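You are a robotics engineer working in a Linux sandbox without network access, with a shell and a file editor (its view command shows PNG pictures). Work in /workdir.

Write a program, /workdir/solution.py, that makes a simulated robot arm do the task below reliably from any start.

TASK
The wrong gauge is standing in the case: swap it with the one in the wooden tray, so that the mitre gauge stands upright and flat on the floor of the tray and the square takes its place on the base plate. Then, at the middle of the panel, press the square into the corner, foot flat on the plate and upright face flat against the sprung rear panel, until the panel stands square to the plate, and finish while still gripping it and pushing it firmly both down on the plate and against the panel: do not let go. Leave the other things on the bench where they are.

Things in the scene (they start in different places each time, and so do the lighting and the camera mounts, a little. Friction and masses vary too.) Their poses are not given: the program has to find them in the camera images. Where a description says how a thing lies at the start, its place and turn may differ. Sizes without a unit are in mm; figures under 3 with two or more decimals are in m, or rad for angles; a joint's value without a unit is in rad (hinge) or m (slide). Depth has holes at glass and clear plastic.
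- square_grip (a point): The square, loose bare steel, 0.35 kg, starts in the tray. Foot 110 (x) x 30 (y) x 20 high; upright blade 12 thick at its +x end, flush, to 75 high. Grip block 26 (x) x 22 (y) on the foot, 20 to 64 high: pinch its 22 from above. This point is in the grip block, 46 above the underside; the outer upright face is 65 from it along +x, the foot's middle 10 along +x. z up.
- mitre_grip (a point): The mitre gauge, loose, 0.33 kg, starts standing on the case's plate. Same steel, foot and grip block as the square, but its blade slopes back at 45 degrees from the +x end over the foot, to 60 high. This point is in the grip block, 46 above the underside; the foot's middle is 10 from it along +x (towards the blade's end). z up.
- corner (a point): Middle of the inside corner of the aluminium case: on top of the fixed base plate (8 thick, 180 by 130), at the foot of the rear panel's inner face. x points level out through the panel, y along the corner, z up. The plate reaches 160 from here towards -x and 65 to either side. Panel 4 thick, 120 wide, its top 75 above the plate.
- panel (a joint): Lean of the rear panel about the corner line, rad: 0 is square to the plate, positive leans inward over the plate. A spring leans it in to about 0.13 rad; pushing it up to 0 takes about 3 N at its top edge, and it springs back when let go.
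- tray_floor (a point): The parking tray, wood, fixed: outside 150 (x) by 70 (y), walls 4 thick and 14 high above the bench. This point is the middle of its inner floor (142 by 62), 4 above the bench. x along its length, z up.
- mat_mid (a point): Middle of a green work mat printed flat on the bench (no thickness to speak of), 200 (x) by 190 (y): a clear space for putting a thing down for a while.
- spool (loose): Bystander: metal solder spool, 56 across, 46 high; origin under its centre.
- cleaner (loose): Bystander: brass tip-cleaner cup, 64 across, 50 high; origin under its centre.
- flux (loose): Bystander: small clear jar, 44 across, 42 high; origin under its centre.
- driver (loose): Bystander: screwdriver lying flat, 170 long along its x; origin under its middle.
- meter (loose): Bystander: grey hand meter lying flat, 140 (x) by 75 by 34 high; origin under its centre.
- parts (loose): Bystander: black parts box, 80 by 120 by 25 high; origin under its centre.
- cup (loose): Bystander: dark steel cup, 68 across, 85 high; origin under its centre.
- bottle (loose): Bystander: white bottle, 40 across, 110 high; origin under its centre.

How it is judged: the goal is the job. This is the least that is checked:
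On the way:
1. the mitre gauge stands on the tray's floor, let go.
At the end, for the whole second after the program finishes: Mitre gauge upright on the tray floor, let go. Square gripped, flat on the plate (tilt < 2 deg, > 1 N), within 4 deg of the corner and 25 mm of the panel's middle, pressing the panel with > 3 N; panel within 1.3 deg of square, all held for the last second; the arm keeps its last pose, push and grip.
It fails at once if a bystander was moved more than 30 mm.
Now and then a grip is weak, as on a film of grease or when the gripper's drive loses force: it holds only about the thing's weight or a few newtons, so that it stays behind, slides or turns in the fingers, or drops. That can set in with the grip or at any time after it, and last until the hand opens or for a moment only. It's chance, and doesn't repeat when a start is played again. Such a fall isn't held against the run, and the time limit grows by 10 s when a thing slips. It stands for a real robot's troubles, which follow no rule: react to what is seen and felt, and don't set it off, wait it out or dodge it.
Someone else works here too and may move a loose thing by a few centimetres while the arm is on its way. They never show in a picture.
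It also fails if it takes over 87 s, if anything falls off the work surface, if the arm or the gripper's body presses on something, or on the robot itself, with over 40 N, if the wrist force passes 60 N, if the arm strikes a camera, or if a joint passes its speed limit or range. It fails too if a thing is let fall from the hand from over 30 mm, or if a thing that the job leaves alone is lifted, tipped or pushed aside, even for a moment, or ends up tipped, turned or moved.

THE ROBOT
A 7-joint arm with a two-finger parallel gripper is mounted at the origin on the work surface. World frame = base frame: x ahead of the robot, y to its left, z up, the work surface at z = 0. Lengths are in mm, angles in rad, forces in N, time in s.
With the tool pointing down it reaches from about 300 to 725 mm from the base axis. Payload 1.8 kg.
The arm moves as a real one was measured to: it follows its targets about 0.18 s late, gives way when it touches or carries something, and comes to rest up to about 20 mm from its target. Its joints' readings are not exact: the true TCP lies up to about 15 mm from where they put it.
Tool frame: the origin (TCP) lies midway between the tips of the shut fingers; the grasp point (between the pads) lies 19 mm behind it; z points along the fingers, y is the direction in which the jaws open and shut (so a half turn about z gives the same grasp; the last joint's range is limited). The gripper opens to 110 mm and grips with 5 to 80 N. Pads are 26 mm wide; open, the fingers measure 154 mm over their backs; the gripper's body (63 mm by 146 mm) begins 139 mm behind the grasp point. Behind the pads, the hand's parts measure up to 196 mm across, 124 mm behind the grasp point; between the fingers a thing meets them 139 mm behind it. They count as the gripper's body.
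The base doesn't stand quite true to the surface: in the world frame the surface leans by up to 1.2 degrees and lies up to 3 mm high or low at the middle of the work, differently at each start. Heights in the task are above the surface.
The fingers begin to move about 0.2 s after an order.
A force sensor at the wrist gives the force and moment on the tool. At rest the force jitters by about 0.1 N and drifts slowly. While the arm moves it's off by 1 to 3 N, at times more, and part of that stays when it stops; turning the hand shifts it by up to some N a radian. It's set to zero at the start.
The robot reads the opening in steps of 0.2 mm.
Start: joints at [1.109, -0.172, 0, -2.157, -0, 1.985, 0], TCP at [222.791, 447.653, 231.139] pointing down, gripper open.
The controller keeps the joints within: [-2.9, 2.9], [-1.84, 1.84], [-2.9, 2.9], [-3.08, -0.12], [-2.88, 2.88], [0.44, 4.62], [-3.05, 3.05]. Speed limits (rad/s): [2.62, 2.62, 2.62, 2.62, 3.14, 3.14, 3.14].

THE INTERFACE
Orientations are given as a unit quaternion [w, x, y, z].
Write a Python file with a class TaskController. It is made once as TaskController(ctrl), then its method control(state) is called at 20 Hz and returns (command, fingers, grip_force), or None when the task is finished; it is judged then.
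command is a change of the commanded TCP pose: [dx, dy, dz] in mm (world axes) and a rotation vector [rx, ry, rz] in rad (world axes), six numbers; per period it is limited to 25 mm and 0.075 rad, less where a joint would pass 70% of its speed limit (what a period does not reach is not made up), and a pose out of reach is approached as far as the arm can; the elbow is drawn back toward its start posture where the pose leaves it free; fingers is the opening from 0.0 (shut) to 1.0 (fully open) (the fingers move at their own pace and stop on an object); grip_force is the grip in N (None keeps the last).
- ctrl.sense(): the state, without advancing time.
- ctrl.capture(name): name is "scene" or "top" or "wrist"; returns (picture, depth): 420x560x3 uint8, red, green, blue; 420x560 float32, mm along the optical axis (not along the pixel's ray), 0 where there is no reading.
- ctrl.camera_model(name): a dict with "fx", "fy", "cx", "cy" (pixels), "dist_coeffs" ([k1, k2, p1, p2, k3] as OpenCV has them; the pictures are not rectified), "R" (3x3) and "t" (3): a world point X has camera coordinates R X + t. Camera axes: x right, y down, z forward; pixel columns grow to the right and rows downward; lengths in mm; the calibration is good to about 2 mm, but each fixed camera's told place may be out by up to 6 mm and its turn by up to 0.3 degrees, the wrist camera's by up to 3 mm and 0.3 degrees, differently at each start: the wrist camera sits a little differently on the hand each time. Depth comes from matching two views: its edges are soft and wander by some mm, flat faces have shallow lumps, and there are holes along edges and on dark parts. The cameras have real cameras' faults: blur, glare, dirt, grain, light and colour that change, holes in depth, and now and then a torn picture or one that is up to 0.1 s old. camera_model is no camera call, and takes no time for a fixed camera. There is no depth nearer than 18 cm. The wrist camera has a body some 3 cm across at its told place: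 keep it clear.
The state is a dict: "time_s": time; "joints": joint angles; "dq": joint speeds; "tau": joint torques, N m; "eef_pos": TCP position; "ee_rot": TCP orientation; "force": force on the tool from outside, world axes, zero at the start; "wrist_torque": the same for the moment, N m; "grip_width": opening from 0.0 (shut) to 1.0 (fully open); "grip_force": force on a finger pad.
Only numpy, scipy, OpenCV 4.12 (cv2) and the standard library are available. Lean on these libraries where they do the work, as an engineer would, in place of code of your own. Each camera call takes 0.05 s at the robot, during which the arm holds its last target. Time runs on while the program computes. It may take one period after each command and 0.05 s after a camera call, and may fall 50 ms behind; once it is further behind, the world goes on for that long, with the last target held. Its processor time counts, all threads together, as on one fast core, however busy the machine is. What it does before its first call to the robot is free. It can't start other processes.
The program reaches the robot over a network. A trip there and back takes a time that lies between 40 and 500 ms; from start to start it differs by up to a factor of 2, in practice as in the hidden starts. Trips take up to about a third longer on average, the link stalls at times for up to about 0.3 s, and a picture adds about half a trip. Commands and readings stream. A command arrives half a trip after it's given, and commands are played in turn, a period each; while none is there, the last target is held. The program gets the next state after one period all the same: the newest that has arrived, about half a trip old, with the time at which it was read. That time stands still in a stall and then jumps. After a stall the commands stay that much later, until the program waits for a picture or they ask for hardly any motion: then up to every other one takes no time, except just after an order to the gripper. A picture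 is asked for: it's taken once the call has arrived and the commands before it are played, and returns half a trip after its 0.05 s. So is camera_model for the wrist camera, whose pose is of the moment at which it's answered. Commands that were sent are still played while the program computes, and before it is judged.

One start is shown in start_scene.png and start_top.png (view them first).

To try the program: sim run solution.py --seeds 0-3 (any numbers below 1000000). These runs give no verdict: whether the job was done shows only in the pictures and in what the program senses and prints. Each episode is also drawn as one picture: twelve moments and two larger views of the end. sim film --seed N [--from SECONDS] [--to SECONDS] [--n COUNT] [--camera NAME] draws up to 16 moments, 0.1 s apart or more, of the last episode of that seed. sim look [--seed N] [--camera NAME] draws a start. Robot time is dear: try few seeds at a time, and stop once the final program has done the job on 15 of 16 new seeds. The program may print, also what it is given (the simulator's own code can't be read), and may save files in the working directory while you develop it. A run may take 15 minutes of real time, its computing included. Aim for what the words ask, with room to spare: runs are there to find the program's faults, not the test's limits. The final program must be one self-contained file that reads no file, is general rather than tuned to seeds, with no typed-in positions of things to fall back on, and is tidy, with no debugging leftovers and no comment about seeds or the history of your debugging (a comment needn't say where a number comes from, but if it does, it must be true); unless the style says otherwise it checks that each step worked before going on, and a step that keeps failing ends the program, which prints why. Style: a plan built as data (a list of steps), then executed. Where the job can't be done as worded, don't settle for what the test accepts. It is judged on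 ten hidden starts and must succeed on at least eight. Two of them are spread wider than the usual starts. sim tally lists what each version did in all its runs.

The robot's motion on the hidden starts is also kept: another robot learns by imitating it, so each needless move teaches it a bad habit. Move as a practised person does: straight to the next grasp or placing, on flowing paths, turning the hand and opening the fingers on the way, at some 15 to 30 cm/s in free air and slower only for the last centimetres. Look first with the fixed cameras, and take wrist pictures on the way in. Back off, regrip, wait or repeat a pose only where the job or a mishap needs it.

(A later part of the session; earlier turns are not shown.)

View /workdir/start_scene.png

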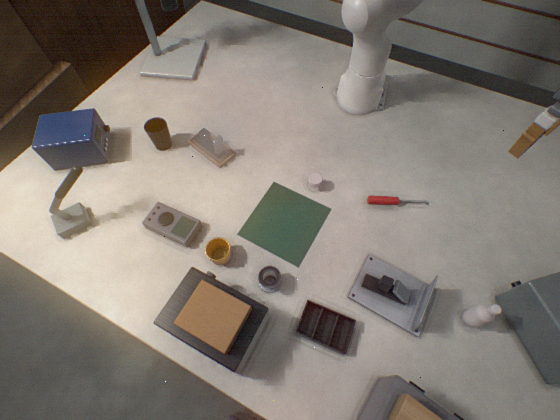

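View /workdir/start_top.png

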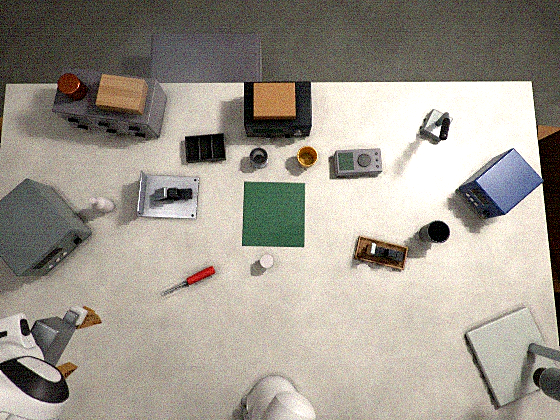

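```bash
cd /workdir; cat > v4.py <<'E'
import pickle,numpy as np,sys
from scipy.spatial.transform import Rotation as Rot
np.set_printoptions(precision=1,suppress=True,linewidth=220,sign=' ')
def quat(q): return Rot.from_quat(np.r_[q[1:],q[0]])
log,pics,info=pickle.load(open(f'data/d{sys.argv[1]}.pkl','rb'))
for st,p,q,tag in log[::int(sys.argv[2])]:
    f=lambda v,n=1:' '.join(f'{x:6.{n}f}' for x in v)
    print(f"{st['time_s']:5.2f} {tag:8s} cmd",f(p),'| e',f(st['eef_pos']-p),'| r',f(np.degrees((quat(st['ee_rot'])*Rot.from_quat(q).inv()).as_rotvec()),2),'| F',f(st['force']),'| M',f(st['wrist_torque'],2),f"| {st['grip_width']*110:.1f} {st['grip_force']:.0f}")
E
python3 v4.py 1 4; 
```

```bash
cd /workdir; python3 v4.py 2 6
```

```text
 0.00 gomitre  cmd  222.8  447.6  231.1 | e   -0.2   -0.4   -1.5 | r  -0.14   0.07  -0.00 | F    0.0    0.0    0.0 | M   0.00  -0.01   0.00 | 110.0 0
 1.11 gomitre  cmd  225.2  442.8  230.8 | e   -2.6    4.4   -1.1 | r  -0.14   0.07  -0.19 | F   -0.2    0.1    0.1 | M  -0.01  -0.00  -0.00 | 110.0 0
 1.31 gomitre  cmd  235.3  422.5  229.2 | e  -12.6   24.5    0.3 | r  -0.16   0.08  -1.04 | F   -0.2    0.3    0.6 | M   0.01   0.03  -0.00 | 74.9 0
 1.47 gomitre  cmd  256.1  380.6  225.9 | e  -30.8   62.6    1.3 | r  -0.38   0.28  -2.95 | F   -0.3    1.3   -0.2 | M   0.12   0.05   0.00 | 66.2 0
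 1.71 gomitre  cmd  288.1  316.1  220.9 | e  -46.5  100.1    0.6 | r  -0.93   0.91  -4.56 | F   -1.1    1.0   -0.8 | M   0.19   0.03  -0.02 | 66.0 0
 1.91 gomitre  cmd  329.9  232.0  214.3 | e  -58.7  133.9    4.8 | r  -1.27   0.95  -6.04 | F    0.2    2.2    1.1 | M   0.18   0.04  -0.02 | 66.0 0
 2.11 gomitre  cmd  378.6  133.9  206.7 | e  -66.3  155.1    9.2 | r  -1.42   0.87  -7.26 | F   -0.9    1.7   -0.3 | M   0.14  -0.03  -0.00 | 66.0 0
 2.32 gomitre  cmd  430.4   29.6  198.5 | e  -72.7  161.6   11.4 | r  -1.17   0.99  -7.87 | F    2.1    0.4    0.9 | M  -0.04  -0.08   0.00 | 66.0 0
 2.51 gomitre  cmd  481.2  -72.6  190.5 | e  -86.2  176.5   12.2 | r  -0.30   0.93  -8.06 | F    1.1    1.2    1.0 | M  -0.09  -0.17  -0.00 | 66.0 0
 2.71 gomitre  cmd  526.9 -164.6  183.4 | e -100.1  186.1   11.3 | r   1.56   0.40  -7.29 | F    0.0   -1.8    0.5 | M  -0.12   0.07   0.01 | 66.0 0
 2.91 gomitre  cmd  564.0 -239.4  177.5 | e  -99.4  175.3   12.0 | r   2.26  -0.40  -6.09 | F   -0.3   -0.6   -0.2 | M  -0.21   0.05   0.01 | 66.0 0
 3.11 gomitre  cmd  590.5 -292.7  173.4 | e  -86.5  148.1   12.3 | r   3.17  -1.00  -5.26 | F    0.6   -1.9   -0.3 | M  -0.28   0.13   0.00 | 66.0 0
 3.31 gomitre  cmd  605.8 -323.4  171.0 | e  -61.7  104.9   11.7 | r   1.33  -1.97  -4.01 | F    0.1   -0.2    0.0 | M  -0.33   0.06  -0.01 | 66.0 0
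 3.50 gomitre  cmd  611.4 -334.9  170.1 | e  -43.8   70.8    4.5 | r  -0.25  -0.98  -2.51 | F    0.1   -0.5   -0.3 | M  -0.22   0.02   0.01 | 66.0 0
 3.71 gomitre  cmd  612.0 -336.0  170.0 | e  -31.4   46.4   -3.4 | r  -0.93   0.02  -1.41 | F    0.7   -0.4   -0.6 | M  -0.18  -0.01   0.01 | 66.0 0
 3.91 gomitre  cmd  612.0 -336.0  170.0 | e  -24.7   41.4   -4.8 | r  -0.49  -0.09  -1.17 | F   -0.3   -0.1   -0.1 | M  -0.12   0.03  -0.01 | 66.0 0
 4.11 gomitre  cmd  612.0 -336.0  170.0 | e  -20.3   43.4   -4.9 | r   0.08  -0.43  -0.81 | F    0.6    0.4   -0.0 | M  -0.09   0.04  -0.01 | 66.0 0
 4.31 gomitre  cmd  612.0 -336.0  169.9 | e  -19.4   42.9   -6.7 | r   0.16  -0.27  -0.22 | F    0.4    0.1   -0.0 | M  -0.11   0.07   0.01 | 66.0 0
 4.75 gomitre  cmd  612.0 -336.0  158.3 | e  -19.1   42.1    4.0 | r   0.32  -0.19   0.48 | F    0.3    0.4    0.2 | M  -0.13   0.05  -0.01 | 66.0 0
 4.95 gomitre  cmd  612.0 -336.0  130.0 | e  -19.5   43.2   30.7 | r   0.47  -0.03   0.82 | F    0.1   -0.2    0.1 | M  -0.15   0.03   0.01 | 66.0 0
 5.15 gomitre  cmd  612.0 -336.0  108.2 | e  -20.9   44.8   41.4 | r   0.88   0.13   0.86 | F    0.2   -0.1    1.4 | M  -0.14   0.04  -0.01 | 66.0 0
 5.36 gomitre  cmd  612.0 -336.0  105.0 | e  -21.7   44.5   15.1 | r   0.89   0.28   0.85 | F    0.1   -0.6   -0.5 | M  -0.16   0.03   0.01 | 66.0 0
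 5.55 gomitre  cmd  612.0 -336.0  105.0 | e  -22.7   44.6   -2.9 | r   0.87   0.69   0.88 | F    0.6    0.1   -0.8 | M  -0.15   0.03  -0.00 | 66.0 0
 5.75 gomitre  cmd  612.0 -336.0  105.0 | e  -22.3   44.2   -4.9 | r   0.82   0.71   0.87 | F    0.2    0.6   -0.0 | M  -0.14   0.01   0.01 | 66.0 0
 5.94 gomitre  cmd  612.0 -336.0  105.3 | e  -22.4   43.8   -6.1 | r   0.82   0.73   0.86 | F   -0.0    0.3    0.1 | M  -0.14   0.01   0.00 | 66.0 0
 6.38 gomitre  cmd  612.0 -336.0  127.5 | e  -22.1   44.0  -27.7 | r   0.88   0.66   0.85 | F   -0.2    0.4    0.1 | M  -0.16   0.02   0.00 | 66.0 0
 6.58 gomitre  cmd  612.0 -336.0  163.3 | e  -20.8   43.3  -58.9 | r   0.62   0.40   0.90 | F   -0.3    0.2   -0.8 | M  -0.13   0.05  -0.01 | 66.0 0
 6.78 gosquare cmd  612.0 -336.0  170.0 | e  -18.5   42.7  -36.9 | r   0.41  -0.05   0.96 | F   -0.8    0.6   -0.9 | M  -0.13   0.05   0.00 | 66.0 0
 6.98 gosquare cmd  611.7 -331.8  170.0 | e  -17.4   39.1   -4.1 | r   0.42  -0.67   0.99 | F   -0.1    0.0    1.5 | M  -0.10   0.07  -0.01 | 66.0 0
 7.18 gosquare cmd  610.2 -314.3  170.0 | e  -16.3   22.1    0.0 | r   0.42  -0.73   1.20 | F   -0.3   -0.1   -0.4 | M  -0.19   0.09   0.00 | 66.0 0
 7.38 gosquare cmd  607.2 -278.1  170.0 | e  -11.3   -7.1   -1.6 | r   0.45  -0.50   1.53 | F   -0.3   -0.7    0.4 | M  -0.22   0.05   0.01 | 66.0 0
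 7.58 gosquare cmd  602.6 -222.5  170.0 | e   -7.1  -39.7   -5.5 | r   0.90   0.21   1.83 | F   -0.0   -0.9   -0.2 | M  -0.29  -0.01  -0.02 | 66.0 0
 7.78 gosquare cmd  596.6 -150.0  170.0 | e   -3.7  -67.1   -4.9 | r   1.20   0.75   2.15 | F   -0.0   -2.0    0.9 | M  -0.28  -0.02  -0.00 | 66.0 0
 7.98 gosquare cmd  589.6  -65.4  170.0 | e    0.2  -84.2   -2.9 | r   1.28   0.86   2.52 | F   -0.2   -0.2    1.3 | M  -0.23  -0.05  -0.01 | 66.0 0
 8.18 gosquare cmd  582.1   24.6  170.0 | e    0.3  -91.0   -2.0 | r   1.35   1.01   2.79 | F    0.4    0.1   -0.7 | M  -0.18  -0.05   0.00 | 66.0 0
 8.38 gosquare cmd  574.8  112.8  170.0 | e   -3.3  -88.2   -1.7 | r   1.29   1.14   2.90 | F   -0.3   -0.1    1.6 | M  -0.13  -0.06   0.00 | 66.0 0
 8.58 gosquare cmd  568.3  192.1  170.0 | e   -9.8  -76.9   -1.2 | r   1.10   1.15   2.84 | F    0.8    2.0   -0.3 | M  -0.06  -0.10  -0.00 | 66.0 0
 8.78 gosquare cmd  562.9  256.7  170.0 | e  -22.3  -60.6    0.0 | r   0.75   0.81   2.62 | F    0.4    0.4   -0.6 | M  -0.04   0.04  -0.00 | 66.0 0
 8.99 gosquare cmd  559.1  302.7  170.0 | e  -26.4  -33.6    1.4 | r   0.81  -0.03   2.24 | F   -0.5    0.3   -0.0 | M  -0.01   0.05   0.00 | 66.0 0
 9.18 gosquare cmd  556.9  329.1  170.0 | e  -26.4   -7.2   -0.4 | r   1.04  -0.30   1.85 | F    0.1    1.3    0.4 | M   0.00   0.03   0.00 | 66.0 0
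 9.38 gosquare cmd  556.1  339.0  170.0 | e  -27.4   19.8   -2.4 | r   1.10  -0.07   1.44 | F   -0.9    0.7   -0.1 | M  -0.02   0.01   0.01 | 66.0 0
 9.58 gosquare cmd  556.0  340.0  170.0 | e  -27.7   38.6   -2.8 | r   1.23   0.14   1.19 | F   -0.1    1.3    0.6 | M  -0.03   0.00   0.00 | 66.0 0
 9.79 gosquare cmd  556.0  340.0  170.0 | e  -25.5   42.5   -2.7 | r   1.11   0.10   1.07 | F    0.1    0.0    0.4 | M  -0.08  -0.02  -0.00 | 66.0 0
 9.98 gosquare cmd  556.0  340.0  170.0 | e  -23.3   40.5   -2.4 | r   0.88  -0.06   0.89 | F    0.2    0.3   -0.1 | M  -0.11  -0.02   0.01 | 66.0 0
10.18 gosquare cmd  556.0  340.0  169.9 | e  -22.4   39.6   -2.3 | r   0.66  -0.21   0.84 | F    0.2    0.3    0.4 | M  -0.10  -0.01   0.00 | 66.0 0
10.62 gosquare cmd  556.0  340.0  158.3 | e  -21.6   38.8    9.0 | r   0.38  -0.40   0.84 | F    0.4    0.2   -0.1 | M  -0.07  -0.01  -0.01 | 66.0 0
10.82 gosquare cmd  556.0  340.0  130.0 | e  -21.4   37.9   35.9 | r   0.19  -0.37   0.80 | F   -0.2    0.5    0.6 | M  -0.07  -0.00  -0.00 | 66.0 0
11.02 gosquare cmd  556.0  340.0  108.2 | e  -22.1   37.1   43.5 | r  -0.26   0.17   0.79 | F   -0.2   -0.1    1.2 | M  -0.05  -0.01  -0.00 | 66.0 0
11.22 gosquare cmd  556.0  340.0  105.0 | e  -20.9   38.3   16.5 | r  -0.32   0.40   0.79 | F    0.3    0.8   -0.1 | M  -0.03  -0.04  -0.01 | 66.0 0
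11.42 gosquare cmd  556.0  340.0  105.0 | e  -21.3   37.8   -3.0 | r  -0.54   0.68   0.79 | F    0.4    0.3   -1.4 | M  -0.04  -0.03   0.01 | 66.0 0
11.62 gosquare cmd  556.0  340.0  105.0 | e  -20.6   37.6   -4.0 | r  -0.65   0.54   0.79 | F   -0.1    0.1   -0.0 | M  -0.04  -0.03   0.00 | 66.0 0
11.82 down     cmd  556.0  340.0  104.9 | e  -20.1   37.3   -4.0 | r  -0.77   0.43   0.79 | F    0.2    0.1   -0.0 | M  -0.02  -0.02  -0.01 | 66.0 0
12.25 down     cmd  558.1  336.1   97.7 | e  -22.1   41.0    3.1 | r  -0.83   0.40   0.68 | F    0.3    0.2    0.1 | M  -0.02  -0.01  -0.01 | 66.0 0
12.45 down     cmd  564.2  324.8   76.2 | e  -27.2   51.5   24.4 | r  -0.83   0.33   0.52 | F    0.1    0.4    0.7 | M   0.01  -0.00   0.02 | 66.0 0
12.65 down     cmd  571.4  311.5   50.8 | e  -30.4   58.2   41.7 | r  -0.82   0.01  -0.11 | F    0.2    0.4    1.7 | M   0.01   0.01  -0.01 | 66.0 0
12.85 down     cmd  575.6  303.7   36.0 | e  -28.6   53.3   31.9 | r  -1.03  -0.13  -0.58 | F    0.3    0.4    0.2 | M  -0.01  -0.00  -0.00 | 66.0 0
13.05 down     cmd  576.1  302.7   34.2 | e  -23.2   47.3   10.8 | r  -0.70  -0.14  -0.59 | F   -0.3    0.5    0.1 | M  -0.02  -0.01   0.01 | 66.0 0
13.25 down     cmd  576.1  302.7   34.2 | e  -21.3   37.7   -1.6 | r  -1.12   0.22  -0.75 | F    0.8    0.1   -0.4 | M  -0.08  -0.06  -0.01 | 66.0 0
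13.45 down     cmd  576.1  302.7   34.2 | e  -20.6   37.3   -1.9 | r  -1.11   0.17  -0.76 | F    0.2    0.0    0.1 | M   0.00  -0.01   0.00 | 66.0 0
13.65 close    cmd  576.1  302.7   34.2 | e  -20.6   37.3   -1.9 | r  -1.10   0.16  -0.75 | F    0.3    0.3    0.1 | M  -0.03  -0.00  -0.00 | 66.0 0
14.09 close    cmd  576.1  302.7   34.2 | e  -20.7   37.6   -1.9 | r  -1.04   0.19  -0.74 | F    0.1    0.1    0.2 | M  -0.04  -0.01  -0.00 | 66.0 0
14.28 close    cmd  576.1  302.7   34.2 | e  -16.6   38.2   -0.4 | r  -0.74  -0.36  -0.79 | F    4.1   -0.9    4.3 | M  -0.49  -1.51   0.03 | 30.6 2
14.49 close    cmd  576.1  302.7   34.2 | e  -15.3   37.2   -0.5 | r  -0.63  -0.47  -0.86 | F    0.9   -0.6    0.1 | M  -0.22  -0.22  -0.02 | 19.7 40
14.69 close    cmd  576.1  302.7   34.2 | e  -15.3   37.2   -0.5 | r  -0.63  -0.47  -0.85 | F    0.9   -0.9   -0.2 | M  -0.23  -0.23  -0.01 | 19.7 40
14.89 close    cmd  576.1  302.7   34.2 | e  -15.4   37.2   -0.6 | r  -0.63  -0.47  -0.85 | F    1.0   -0.7   -0.2 | M  -0.24  -0.24  -0.00 | 19.7 40
15.09 close    cmd  576.1  302.7   34.2 | e  -15.3   37.2   -0.5 | r  -0.63  -0.47  -0.85 | F    0.9   -0.7    0.1 | M  -0.23  -0.23  -0.03 | 19.7 40
15.29 close    cmd  576.1  302.7   34.2 | e  -15.3   37.2   -0.5 | r  -0.64  -0.48  -0.85 | F    0.9   -0.8    0.3 | M  -0.23  -0.20  -0.02 | 19.7 40
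15.75 lift     cmd  576.1  302.7   37.6 | e  -15.3   37.1   -4.0 | r  -0.65  -0.48  -0.85 | F    0.6   -0.7    0.6 | M  -0.24  -0.18  -0.01 | 19.7 40
15.95 lift     cmd  576.1  302.7   61.0 | e  -15.3   37.1  -27.4 | r  -0.65  -0.48  -0.85 | F    0.7   -0.8    0.6 | M  -0.24  -0.16  -0.02 | 19.7 40
16.15 lift     cmd  576.1  302.7   91.6 | e  -15.5   38.0  -56.2 | r  -0.58  -0.53  -0.75 | F    1.2    0.0   -4.8 | M  -0.08  -0.40   0.06 | 19.7 40
16.36 lift     cmd  576.1  302.7  104.0 | e  -16.8   38.0  -47.2 | r  -0.68  -0.36  -0.73 | F   -0.2    0.4   -3.8 | M  -0.07   0.03  -0.00 | 19.7 40
16.55 lift     cmd  576.1  302.7  104.2 | e  -18.1   38.7  -16.4 | r  -0.57  -0.45  -0.80 | F   -0.2    0.1   -2.1 | M  -0.03   0.01   0.00 | 19.7 40
16.75 lift     cmd  576.1  302.7  104.2 | e  -18.6   38.8   -5.8 | r  -0.44  -0.63  -0.81 | F    0.1    0.4   -2.3 | M  -0.01  -0.05  -0.01 | 19.7 40
16.95 lift     cmd  576.1  302.7  104.2 | e  -19.0   38.1   -6.4 | r  -0.53  -0.53  -0.81 | F   -0.1   -0.1   -2.9 | M  -0.06   0.02   0.00 | 19.7 40
17.15 lift     cmd  576.1  302.7  104.2 | e  -19.0   38.0   -6.4 | r  -0.53  -0.52  -0.81 | F    0.3    0.1   -3.0 | M  -0.05   0.02   0.01 | 19.7 40
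17.60 carry    cmd  575.9  301.2  104.2 | e  -18.8   39.6   -6.4 | r  -0.53  -0.53  -0.83 | F    0.2    0.0   -2.9 | M  -0.05   0.00   0.01 | 19.7 40
17.79 carry    cmd  573.6  286.4  104.2 | e  -16.5   54.3   -6.4 | r  -0.53  -0.53  -1.07 | F    0.1    0.2   -3.0 | M  -0.04   0.02  -0.00 | 19.7 40
18.00 carry    cmd  568.3  251.1  104.2 | e   -9.9   85.7   -7.3 | r  -0.64  -0.46  -1.45 | F    0.1    1.0   -2.4 | M   0.09  -0.02   0.00 | 19.7 40
18.21 carry    cmd  560.1  197.8  104.2 | e   -4.2  116.4  -11.7 | r  -1.31   0.31  -1.75 | F    0.5    2.0   -3.4 | M   0.19  -0.02  -0.00 | 19.7 40
18.40 carry    cmd  550.7  135.6  104.2 | e    2.1  134.8  -11.9 | r  -1.55   0.70  -2.06 | F    1.6    0.4   -3.3 | M   0.15  -0.09  -0.01 | 19.7 40
18.59 carry    cmd  541.7   76.5  104.2 | e    5.1  133.4   -9.9 | r  -1.63   0.90  -2.23 | F   -0.2    1.1   -3.3 | M   0.00  -0.12  -0.00 | 19.7 40
18.81 carry    cmd  534.8   31.3  104.2 | e   -0.4  106.8   -8.4 | r  -1.62   1.21  -2.02 | F    0.1   -0.7   -2.7 | M  -0.13  -0.09   0.00 | 19.7 40
19.00 carry    cmd  531.0    6.5  104.2 | e   -8.7   79.5   -8.0 | r  -1.36   1.46  -1.73 | F   -0.5   -0.5   -3.6 | M  -0.21  -0.04   0.00 | 19.7 40
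19.20 carry    cmd  530.0    0.1  104.2 | e  -17.0   51.4   -8.0 | r  -1.05   1.58  -1.33 | F   -0.5   -1.4   -2.9 | M  -0.25  -0.03  -0.00 | 19.7 40
19.40 carry    cmd  530.0    0.0  104.2 | e  -21.4   38.7   -8.0 | r  -0.88   1.59  -1.05 | F    0.3   -0.9   -3.0 | M  -0.19  -0.03  -0.00 | 19.7 40
19.59 carry    cmd  530.0    0.0  104.2 | e  -22.3   38.1   -8.3 | r  -0.85   1.57  -0.94 | F    0.2   -0.2   -3.0 | M  -0.07  -0.08   0.01 | 19.7 40
19.80 carry    cmd  530.0    0.0  104.2 | e  -22.3   39.0   -8.3 | r  -0.84   1.56  -0.85 | F    0.3   -0.1   -2.9 | M  -0.06  -0.08   0.00 | 19.7 40
20.01 carry    cmd  530.0    0.0  104.2 | e  -22.3   39.1   -8.3 | r  -0.82   1.56  -0.85 | F    0.1    0.2   -3.1 | M  -0.07  -0.08  -0.01 | 19.7 40
20.45 lower    cmd  530.0    0.0  101.7 | e  -22.3   39.1   -5.9 | r  -0.79   1.56  -0.86 | F    0.2    0.2   -3.2 | M  -0.08  -0.07   0.01 | 19.7 40
20.65 lower    cmd  530.0    0.0   85.0 | e  -22.2   39.2   10.7 | r  -0.79   1.53  -0.85 | F    0.1    0.1   -2.9 | M  -0.06  -0.09  -0.01 | 19.7 40
20.85 lower    cmd  530.0    0.0   63.2 | e  -22.9   39.1   28.3 | r  -0.74   1.20  -0.85 | F    0.1   -0.1   -2.4 | M  -0.07  -0.08  -0.00 | 19.7 40
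21.05 lower    cmd  530.0    0.0   54.3 | e  -25.4   38.6   21.6 | r  -0.77   0.87  -0.78 | F    0.1    0.1   -2.5 | M  -0.06  -0.04   0.01 | 19.7 40
21.25 lower    cmd  530.0    0.0   52.1 | e  -27.3   37.8    3.2 | r  -0.97   1.10  -0.70 | F   -0.2   -0.2   -4.3 | M  -0.06  -0.03   0.00 | 19.7 40
21.45 lower    cmd  530.0    0.0   49.3 | e  -27.4   37.6   -1.7 | r  -1.04   1.30  -0.68 | F    0.1    0.1   -3.1 | M  -0.05  -0.06  -0.01 | 19.7 40
21.64 lower    cmd  530.0    0.0   46.5 | e  -26.6   37.7    1.1 | r  -1.00   1.18  -0.69 | F    0.3    0.3   -2.7 | M  -0.06  -0.05   0.01 | 19.7 40
21.84 lower    cmd  530.0    0.0   43.7 | e  -26.1   37.8    3.1 | r  -0.97   1.09  -0.69 | F    0.1    0.2   -2.5 | M  -0.05  -0.05  -0.01 | 19.7 40
22.05 lower    cmd  530.0    0.0   40.9 | e  -26.1   37.9    2.8 | r  -0.96   1.10  -0.69 | F    0.4   -0.1   -2.8 | M  -0.05  -0.05  -0.00 | 19.7 40
22.25 lower    cmd  530.0    0.0   38.1 | e  -26.2   37.9    2.4 | r  -0.96   1.12  -0.68 | F    0.6    0.2   -2.8 | M  -0.04  -0.04   0.00 | 19.7 40
22.45 lower    cmd  530.0    0.0   35.3 | e  -26.1   37.9    2.4 | r  -0.96   1.12  -0.68 | F    0.3    0.1   -2.9 | M  -0.07  -0.06   0.00 | 19.7 40
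22.65 lower    cmd  530.0    0.0   32.5 | e  -26.1   38.0    2.5 | r  -0.95   1.12  -0.67 | F   -0.1   -0.1   -2.6 | M  -0.06  -0.04   0.00 | 19.7 40
22.85 lower    cmd  530.0    0.0   29.7 | e  -26.1   38.0    2.5 | r  -0.94   1.12  -0.67 | F    0.4    0.1   -2.9 | M  -0.04  -0.05  -0.00 | 19.7 40
23.05 lower    cmd  530.0    0.0   26.9 | e  -26.1   37.9    2.9 | r  -0.93   1.12  -0.68 | F   -2.1    1.1    0.3 | M   0.42   0.61   0.02 | 19.7 40
23.25 lower    cmd  530.0    0.0   24.1 | e  -26.0   37.9    5.7 | r  -0.90   1.11  -0.67 | F   -1.3   -0.2    1.8 | M  -0.08   0.45   0.03 | 19.7 40
23.45 lower    cmd  530.0    0.0   21.3 | e  -26.0   37.9    8.4 | r  -0.87   1.11  -0.68 | F   -1.9    0.0    3.6 | M  -0.13   0.67   0.02 | 19.7 40
23.65 lower    cmd  530.0    0.0   18.5 | e  -26.0   37.9   11.2 | r  -0.85   1.10  -0.69 | F   -2.8   -0.3    5.9 | M  -0.19   0.94   0.03 | 19.7 40
23.85 lower    cmd  530.0    0.0   15.7 | e  -26.0   37.9   13.9 | r  -0.83   1.10  -0.70 | F   -3.3   -0.5    8.3 | M  -0.25   1.22   0.03 | 19.7 40
24.05 lower    cmd  530.0    0.0   12.9 | e  -26.0   37.9   16.7 | r  -0.82   1.10  -0.71 | F   -4.1   -0.5   10.6 | M  -0.29   1.49   0.04 | 19.7 40
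24.25 lower    cmd  530.0    0.0   10.1 | e  -26.1   37.9   19.5 | r  -0.80   1.10  -0.72 | F   -4.7   -0.5   13.0 | M  -0.36   1.78   0.04 | 19.7 40
24.45 rest     cmd  530.0    0.0    8.0 | e  -26.1   37.9   21.5 | r  -0.78   1.09  -0.73 | F   -5.5   -0.6   15.3 | M  -0.41   2.04   0.04 | 19.7 40
24.65 rest     cmd  530.0    0.0    8.0 | e  -26.1   37.9   21.5 | r  -0.77   1.09  -0.73 | F   -6.2   -0.5   17.1 | M  -0.44   2.28   0.04 | 19.7 40
24.85 rest     cmd  530.0    0.0    8.0 | e  -26.1   37.9   21.5 | r  -0.76   1.09  -0.74 | F   -5.9   -0.9   17.4 | M  -0.47   2.29   0.05 | 19.7 40
25.04 rest     cmd  530.0    0.0    8.0 | e  -26.1   37.9   21.5 | r  -0.75   1.10  -0.75 | F   -6.2   -0.8   17.7 | M  -0.49   2.32   0.05 | 19.7 40
25.24 rot0     cmd  530.0    0.0    8.0 | e  -26.1   37.9   21.5 | r  -0.74   1.09  -0.75 | F   -6.1   -0.8   17.7 | M  -0.50   2.32   0.05 | 19.7 40
25.69 rot0     cmd  530.0    0.0    8.0 | e  -26.1   37.9   21.5 | r  -0.73   0.68  -0.76 | F   -6.1   -0.8   17.9 | M  -0.53   2.34   0.06 | 19.7 40
25.88 rot0     cmd  530.0    0.0    8.0 | e  -26.1   37.9   21.5 | r  -0.72  -0.31  -0.75 | F   -6.2   -0.8   18.0 | M  -0.51   2.35   0.04 | 19.7 40
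26.08 rot0     cmd  530.0    0.0    8.0 | e  -26.1   37.9   21.4 | r  -0.72  -1.08  -0.75 | F   -6.3   -0.7   18.4 | M  -0.47   2.37   0.02 | 19.7 40
26.28 rot0     cmd  530.0    0.0    8.0 | e  -26.2   37.9   21.5 | r  -0.71  -1.16  -0.72 | F   -4.2   -0.3   14.1 | M  -0.38   1.57   0.03 | 19.7 40
26.48 rot0     cmd  530.0    0.0    8.0 | e  -26.1   37.9   21.5 | r  -0.71  -1.02  -0.72 | F   -4.1   -0.4   14.3 | M  -0.38   1.61   0.03 | 19.7 40
26.68 rot0     cmd  530.0    0.0    8.0 | e  -26.1   37.8   21.5 | r  -0.71  -0.91  -0.72 | F   -4.2   -0.4   14.4 | M  -0.38   1.60   0.03 | 19.7 40
26.80 rot0     cmd  530.0    0.0    8.0 | e  -26.1   37.8   21.5 | r  -0.71  -0.48  -0.73 | F   -4.4   -0.6   14.3 | M  -0.40   1.59   0.02 | 19.7 40
27.09 rot0     cmd  530.0    0.0    8.0 | e  -26.1   37.8   21.5 | r  -0.69   0.45  -0.73 | F   -4.2   -0.5   14.2 | M  -0.43   1.59   0.04 | 19.7 40
27.28 rot0     cmd  530.0    0.0    8.0 | e  -26.0   37.8   21.5 | r  -0.68   1.65  -0.74 | F   -4.3   -0.8   14.3 | M  -0.44   1.59   0.05 | 19.7 40
27.48 rot0     cmd  530.0    0.0    8.0 | e  -26.0   37.9   21.6 | r  -0.68   2.74  -0.75 | F   -5.0   -0.8   14.9 | M  -0.51   1.91   0.03 | 19.7 40
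27.68 rot0     cmd  530.0    0.0    8.0 | e  -26.0   37.9   21.5 | r  -0.65   3.21  -0.75 | F   -7.4   -1.2   19.7 | M  -0.60   2.80   0.02 | 19.7 40
27.88 rot0     cmd  530.0    0.0    8.0 | e  -26.4   38.2   21.3 | r  -0.54   2.50  -0.72 | F   -7.4   -1.1   19.5 | M  -0.69   2.80   0.01 | 19.7 40
28.08 rot0     cmd  530.0    0.0    8.0 | e  -26.5   38.4   21.4 | r  -0.45   1.76  -0.71 | F   -6.3   -1.1   19.4 | M  -0.65   2.84   0.06 | 19.7 40
28.28 rot0     cmd  530.0    0.0    8.0 | e  -26.6   38.5   21.5 | r  -0.42   1.49  -0.70 | F   -6.2   -1.2   19.3 | M  -0.69   2.82   0.05 | 19.7 40
28.48 rot0     cmd  530.0    0.0    8.0 | e  -26.6   38.5   21.5 | r  -0.41   1.05  -0.70 | F   -6.3   -1.3   19.4 | M  -0.69   2.83   0.04 | 19.7 40
28.68 rot0     cmd  530.0    0.0    8.0 | e  -26.6   38.5   21.5 | r  -0.42   0.05  -0.70 | F   -6.3   -1.0   19.2 | M  -0.69   2.82   0.05 | 19.7 40
28.88 rot0     cmd  530.0    0.0    8.0 | e  -26.6   38.5   21.5 | r  -0.41  -0.72  -0.70 | F   -6.2   -1.3   19.2 | M  -0.67   2.81   0.07 | 19.7 40
29.08 rot1     cmd  530.0    0.0    8.0 | e  -26.7   38.5   21.5 | r  -0.42  -0.80  -0.71 | F   -4.2   -1.0   15.9 | M  -0.58   2.08   0.07 | 19.7 40
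29.28 rot1     cmd  530.0    0.0    8.0 | e  -26.7   38.4   21.6 | r  -0.82  -0.78  -0.71 | F   -3.7   -0.7   14.5 | M  -0.57   1.85   0.07 | 19.7 40
29.48 rot1     cmd  530.0    0.0    8.0 | e  -26.7   38.4   21.5 | r  -1.82  -0.76  -0.70 | F   -3.9   -0.2   14.8 | M  -0.40   1.90   0.05 | 19.7 40
29.68 rot1     cmd  530.0    0.0    8.0 | e  -26.8   38.5   21.5 | r  -2.26  -0.72  -0.59 | F   -3.4    0.2   14.2 | M  -0.40   1.77   0.06 | 19.7 40
29.88 rot1     cmd  530.0    0.0    8.0 | e  -26.8   38.7   21.5 | r  -1.43  -0.65  -0.49 | F   -4.1    0.6   14.7 | M  -0.29   1.95   0.08 | 19.7 40
30.09 rot1     cmd  530.0    0.0    8.0 | e  -26.8   38.8   21.4 | r  -0.95  -0.62  -0.46 | F   -4.3    0.5   14.7 | M  -0.33   1.97   0.10 | 19.7 40
30.28 rot1     cmd  530.0    0.0    8.0 | e  -26.8   38.8   21.4 | r  -0.88  -0.62  -0.46 | F   -4.3    0.2   14.8 | M  -0.41   1.95   0.10 | 19.7 40
30.48 rot1     cmd  530.0    0.0    8.0 | e  -26.8   38.8   21.4 | r  -0.45  -0.62  -0.46 | F   -4.2    0.3   14.6 | M  -0.42   1.94   0.09 | 19.7 40
30.68 rot1     cmd  530.0    0.0    8.0 | e  -26.8   38.8   21.4 | r   0.47  -0.62  -0.45 | F   -4.1    0.0   14.7 | M  -0.55   1.95   0.11 | 19.7 40
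30.88 rot1     cmd  530.0    0.0    8.0 | e  -26.8   38.8   21.4 | r   1.67  -0.62  -0.44 | F   -4.1   -1.0   15.0 | M  -0.83   1.92   0.12 | 19.7 40
31.07 rot1     cmd  530.0    0.0    8.0 | e  -26.9   38.7   21.4 | r   2.48  -0.63  -0.05 | F   -3.8   -0.2   14.4 | M  -0.28   1.86  -0.20 | 19.7 40
31.28 rot1     cmd  530.0    0.0    8.0 | e  -26.8   38.6   21.3 | r   2.18  -0.65   0.09 | F   -3.7   -1.3   14.6 | M  -0.34   1.82  -0.11 | 19.7 40
31.48 rot1     cmd  530.0    0.0    8.0 | e  -26.7   38.4   21.3 | r   1.41  -0.65   0.22 | F   -3.8   -1.4   14.7 | M  -0.49   1.76  -0.13 | 19.7 40
31.68 rot1     cmd  530.0    0.0    8.0 | e  -26.7   38.3   21.2 | r   0.94  -0.64   0.24 | F   -3.8   -1.8   14.4 | M  -0.51   1.78  -0.11 | 19.7 40
31.88 rot1     cmd  530.0    0.0    8.0 | e  -26.7   38.3   21.2 | r   0.87  -0.62   0.24 | F   -4.0   -1.8   14.4 | M  -0.45   1.79  -0.13 | 19.7 40
32.08 rot1     cmd  530.0    0.0    8.0 | e  -26.6   38.3   21.2 | r   0.46  -0.62   0.24 | F   -3.8   -1.7   14.4 | M  -0.46   1.80  -0.13 | 19.7 40
32.28 rot1     cmd  530.0    0.0    8.0 | e  -26.6   38.2   21.2 | r  -0.54  -0.62   0.24 | F   -3.9   -1.7   14.4 | M  -0.47   1.80  -0.13 | 19.7 40
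32.48 rot1     cmd  530.0    0.0    8.0 | e  -26.6   38.2   21.2 | r  -1.31  -0.63   0.23 | F   -4.0   -1.1   14.5 | M  -0.27   1.82  -0.11 | 19.7 40
32.68 slide    cmd  530.0    0.0    8.0 | e  -26.7   38.2   21.2 | r  -1.21  -0.60  -0.12 | F   -3.6   -1.1   14.3 | M  -0.42   1.65   0.16 | 19.7 40
32.88 slide    cmd  530.0    0.9    8.0 | e  -26.7   37.4   21.2 | r  -0.94  -0.57  -0.14 | F   -3.7   -0.6   14.6 | M  -0.51   1.71   0.16 | 19.7 40
33.08 slide    cmd  530.0    4.1    8.0 | e  -26.7   34.2   21.2 | r  -0.93  -0.57  -0.14 | F   -3.7   -0.7   14.5 | M  -0.55   1.70   0.16 | 19.7 40
33.27 slide    cmd  530.0    9.4    8.0 | e  -26.7   28.9   21.2 | r  -0.93  -0.58  -0.14 | F   -3.7   -0.8   14.2 | M  -0.55   1.71   0.16 | 19.7 40
33.48 slide    cmd  530.0   15.6    8.0 | e  -26.7   22.8   21.2 | r  -0.93  -0.57  -0.13 | F   -3.6   -2.6   14.3 | M  -1.14   1.68   0.16 | 19.7 40
33.68 slide    cmd  530.0   20.9    8.0 | e  -26.6   17.6   21.2 | r  -0.93  -0.58  -0.12 | F   -3.7   -5.2   14.6 | M  -1.99   1.76   0.17 | 19.7 40
33.88 slide    cmd  530.0   24.1    8.0 | e  -26.6   14.5   21.2 | r  -0.93  -0.58  -0.10 | F   -4.1   -7.6   14.9 | M  -2.77   1.81   0.17 | 19.7 40
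34.08 slide    cmd  530.0   25.0    8.0 | e  -26.6   13.7   21.2 | r  -0.93  -0.57  -0.09 | F   -4.0   -9.5   15.0 | M  -3.35   1.82   0.16 | 19.7 40
34.28 slide    cmd  530.0   25.0    8.0 | e  -26.6   13.7   21.2 | r  -0.93  -0.54  -0.09 | F   -4.0  -10.0   14.9 | M  -3.58   1.83   0.18 | 19.7 40
34.48 slide    cmd  530.0   25.0    8.0 | e  -26.6   13.7   21.2 | r  -0.93  -0.53  -0.09 | F   -4.0  -10.2   15.0 | M  -3.62   1.83   0.17 | 19.7 40
34.68 open     cmd  530.0   25.0    8.0 | e  -26.6   13.7   21.2 | r  -0.93  -0.52  -0.09 | F   -4.0  -10.1   14.9 | M  -3.63   1.84   0.17 | 19.7 40
34.88 open     cmd  530.0   25.0    8.0 | e  -26.6   13.8   21.2 | r  -0.93  -0.53  -0.09 | F   -4.1  -10.1   15.2 | M  -3.65   1.83   0.16 | 19.7 40
35.08 open     cmd  530.0   25.0    8.0 | e  -27.4   18.6   17.8 | r  -0.80  -0.32   0.22 | F    0.8   -1.6    1.0 | M  -0.15  -0.00   0.00 | 42.6 0
35.28 open     cmd  530.0   25.0    8.0 | e  -30.7   35.2    2.8 | r  -0.55   0.52   1.23 | F   -0.0    0.8   -0.7 | M   0.07   0.01   0.01 | 65.7 0
35.48 open     cmd  530.0   25.0    8.0 | e  -30.0   36.8   -0.8 | r  -0.55   0.70   1.33 | F    0.3   -0.2    0.4 | M  -0.07  -0.00   0.00 | 66.0 0
```

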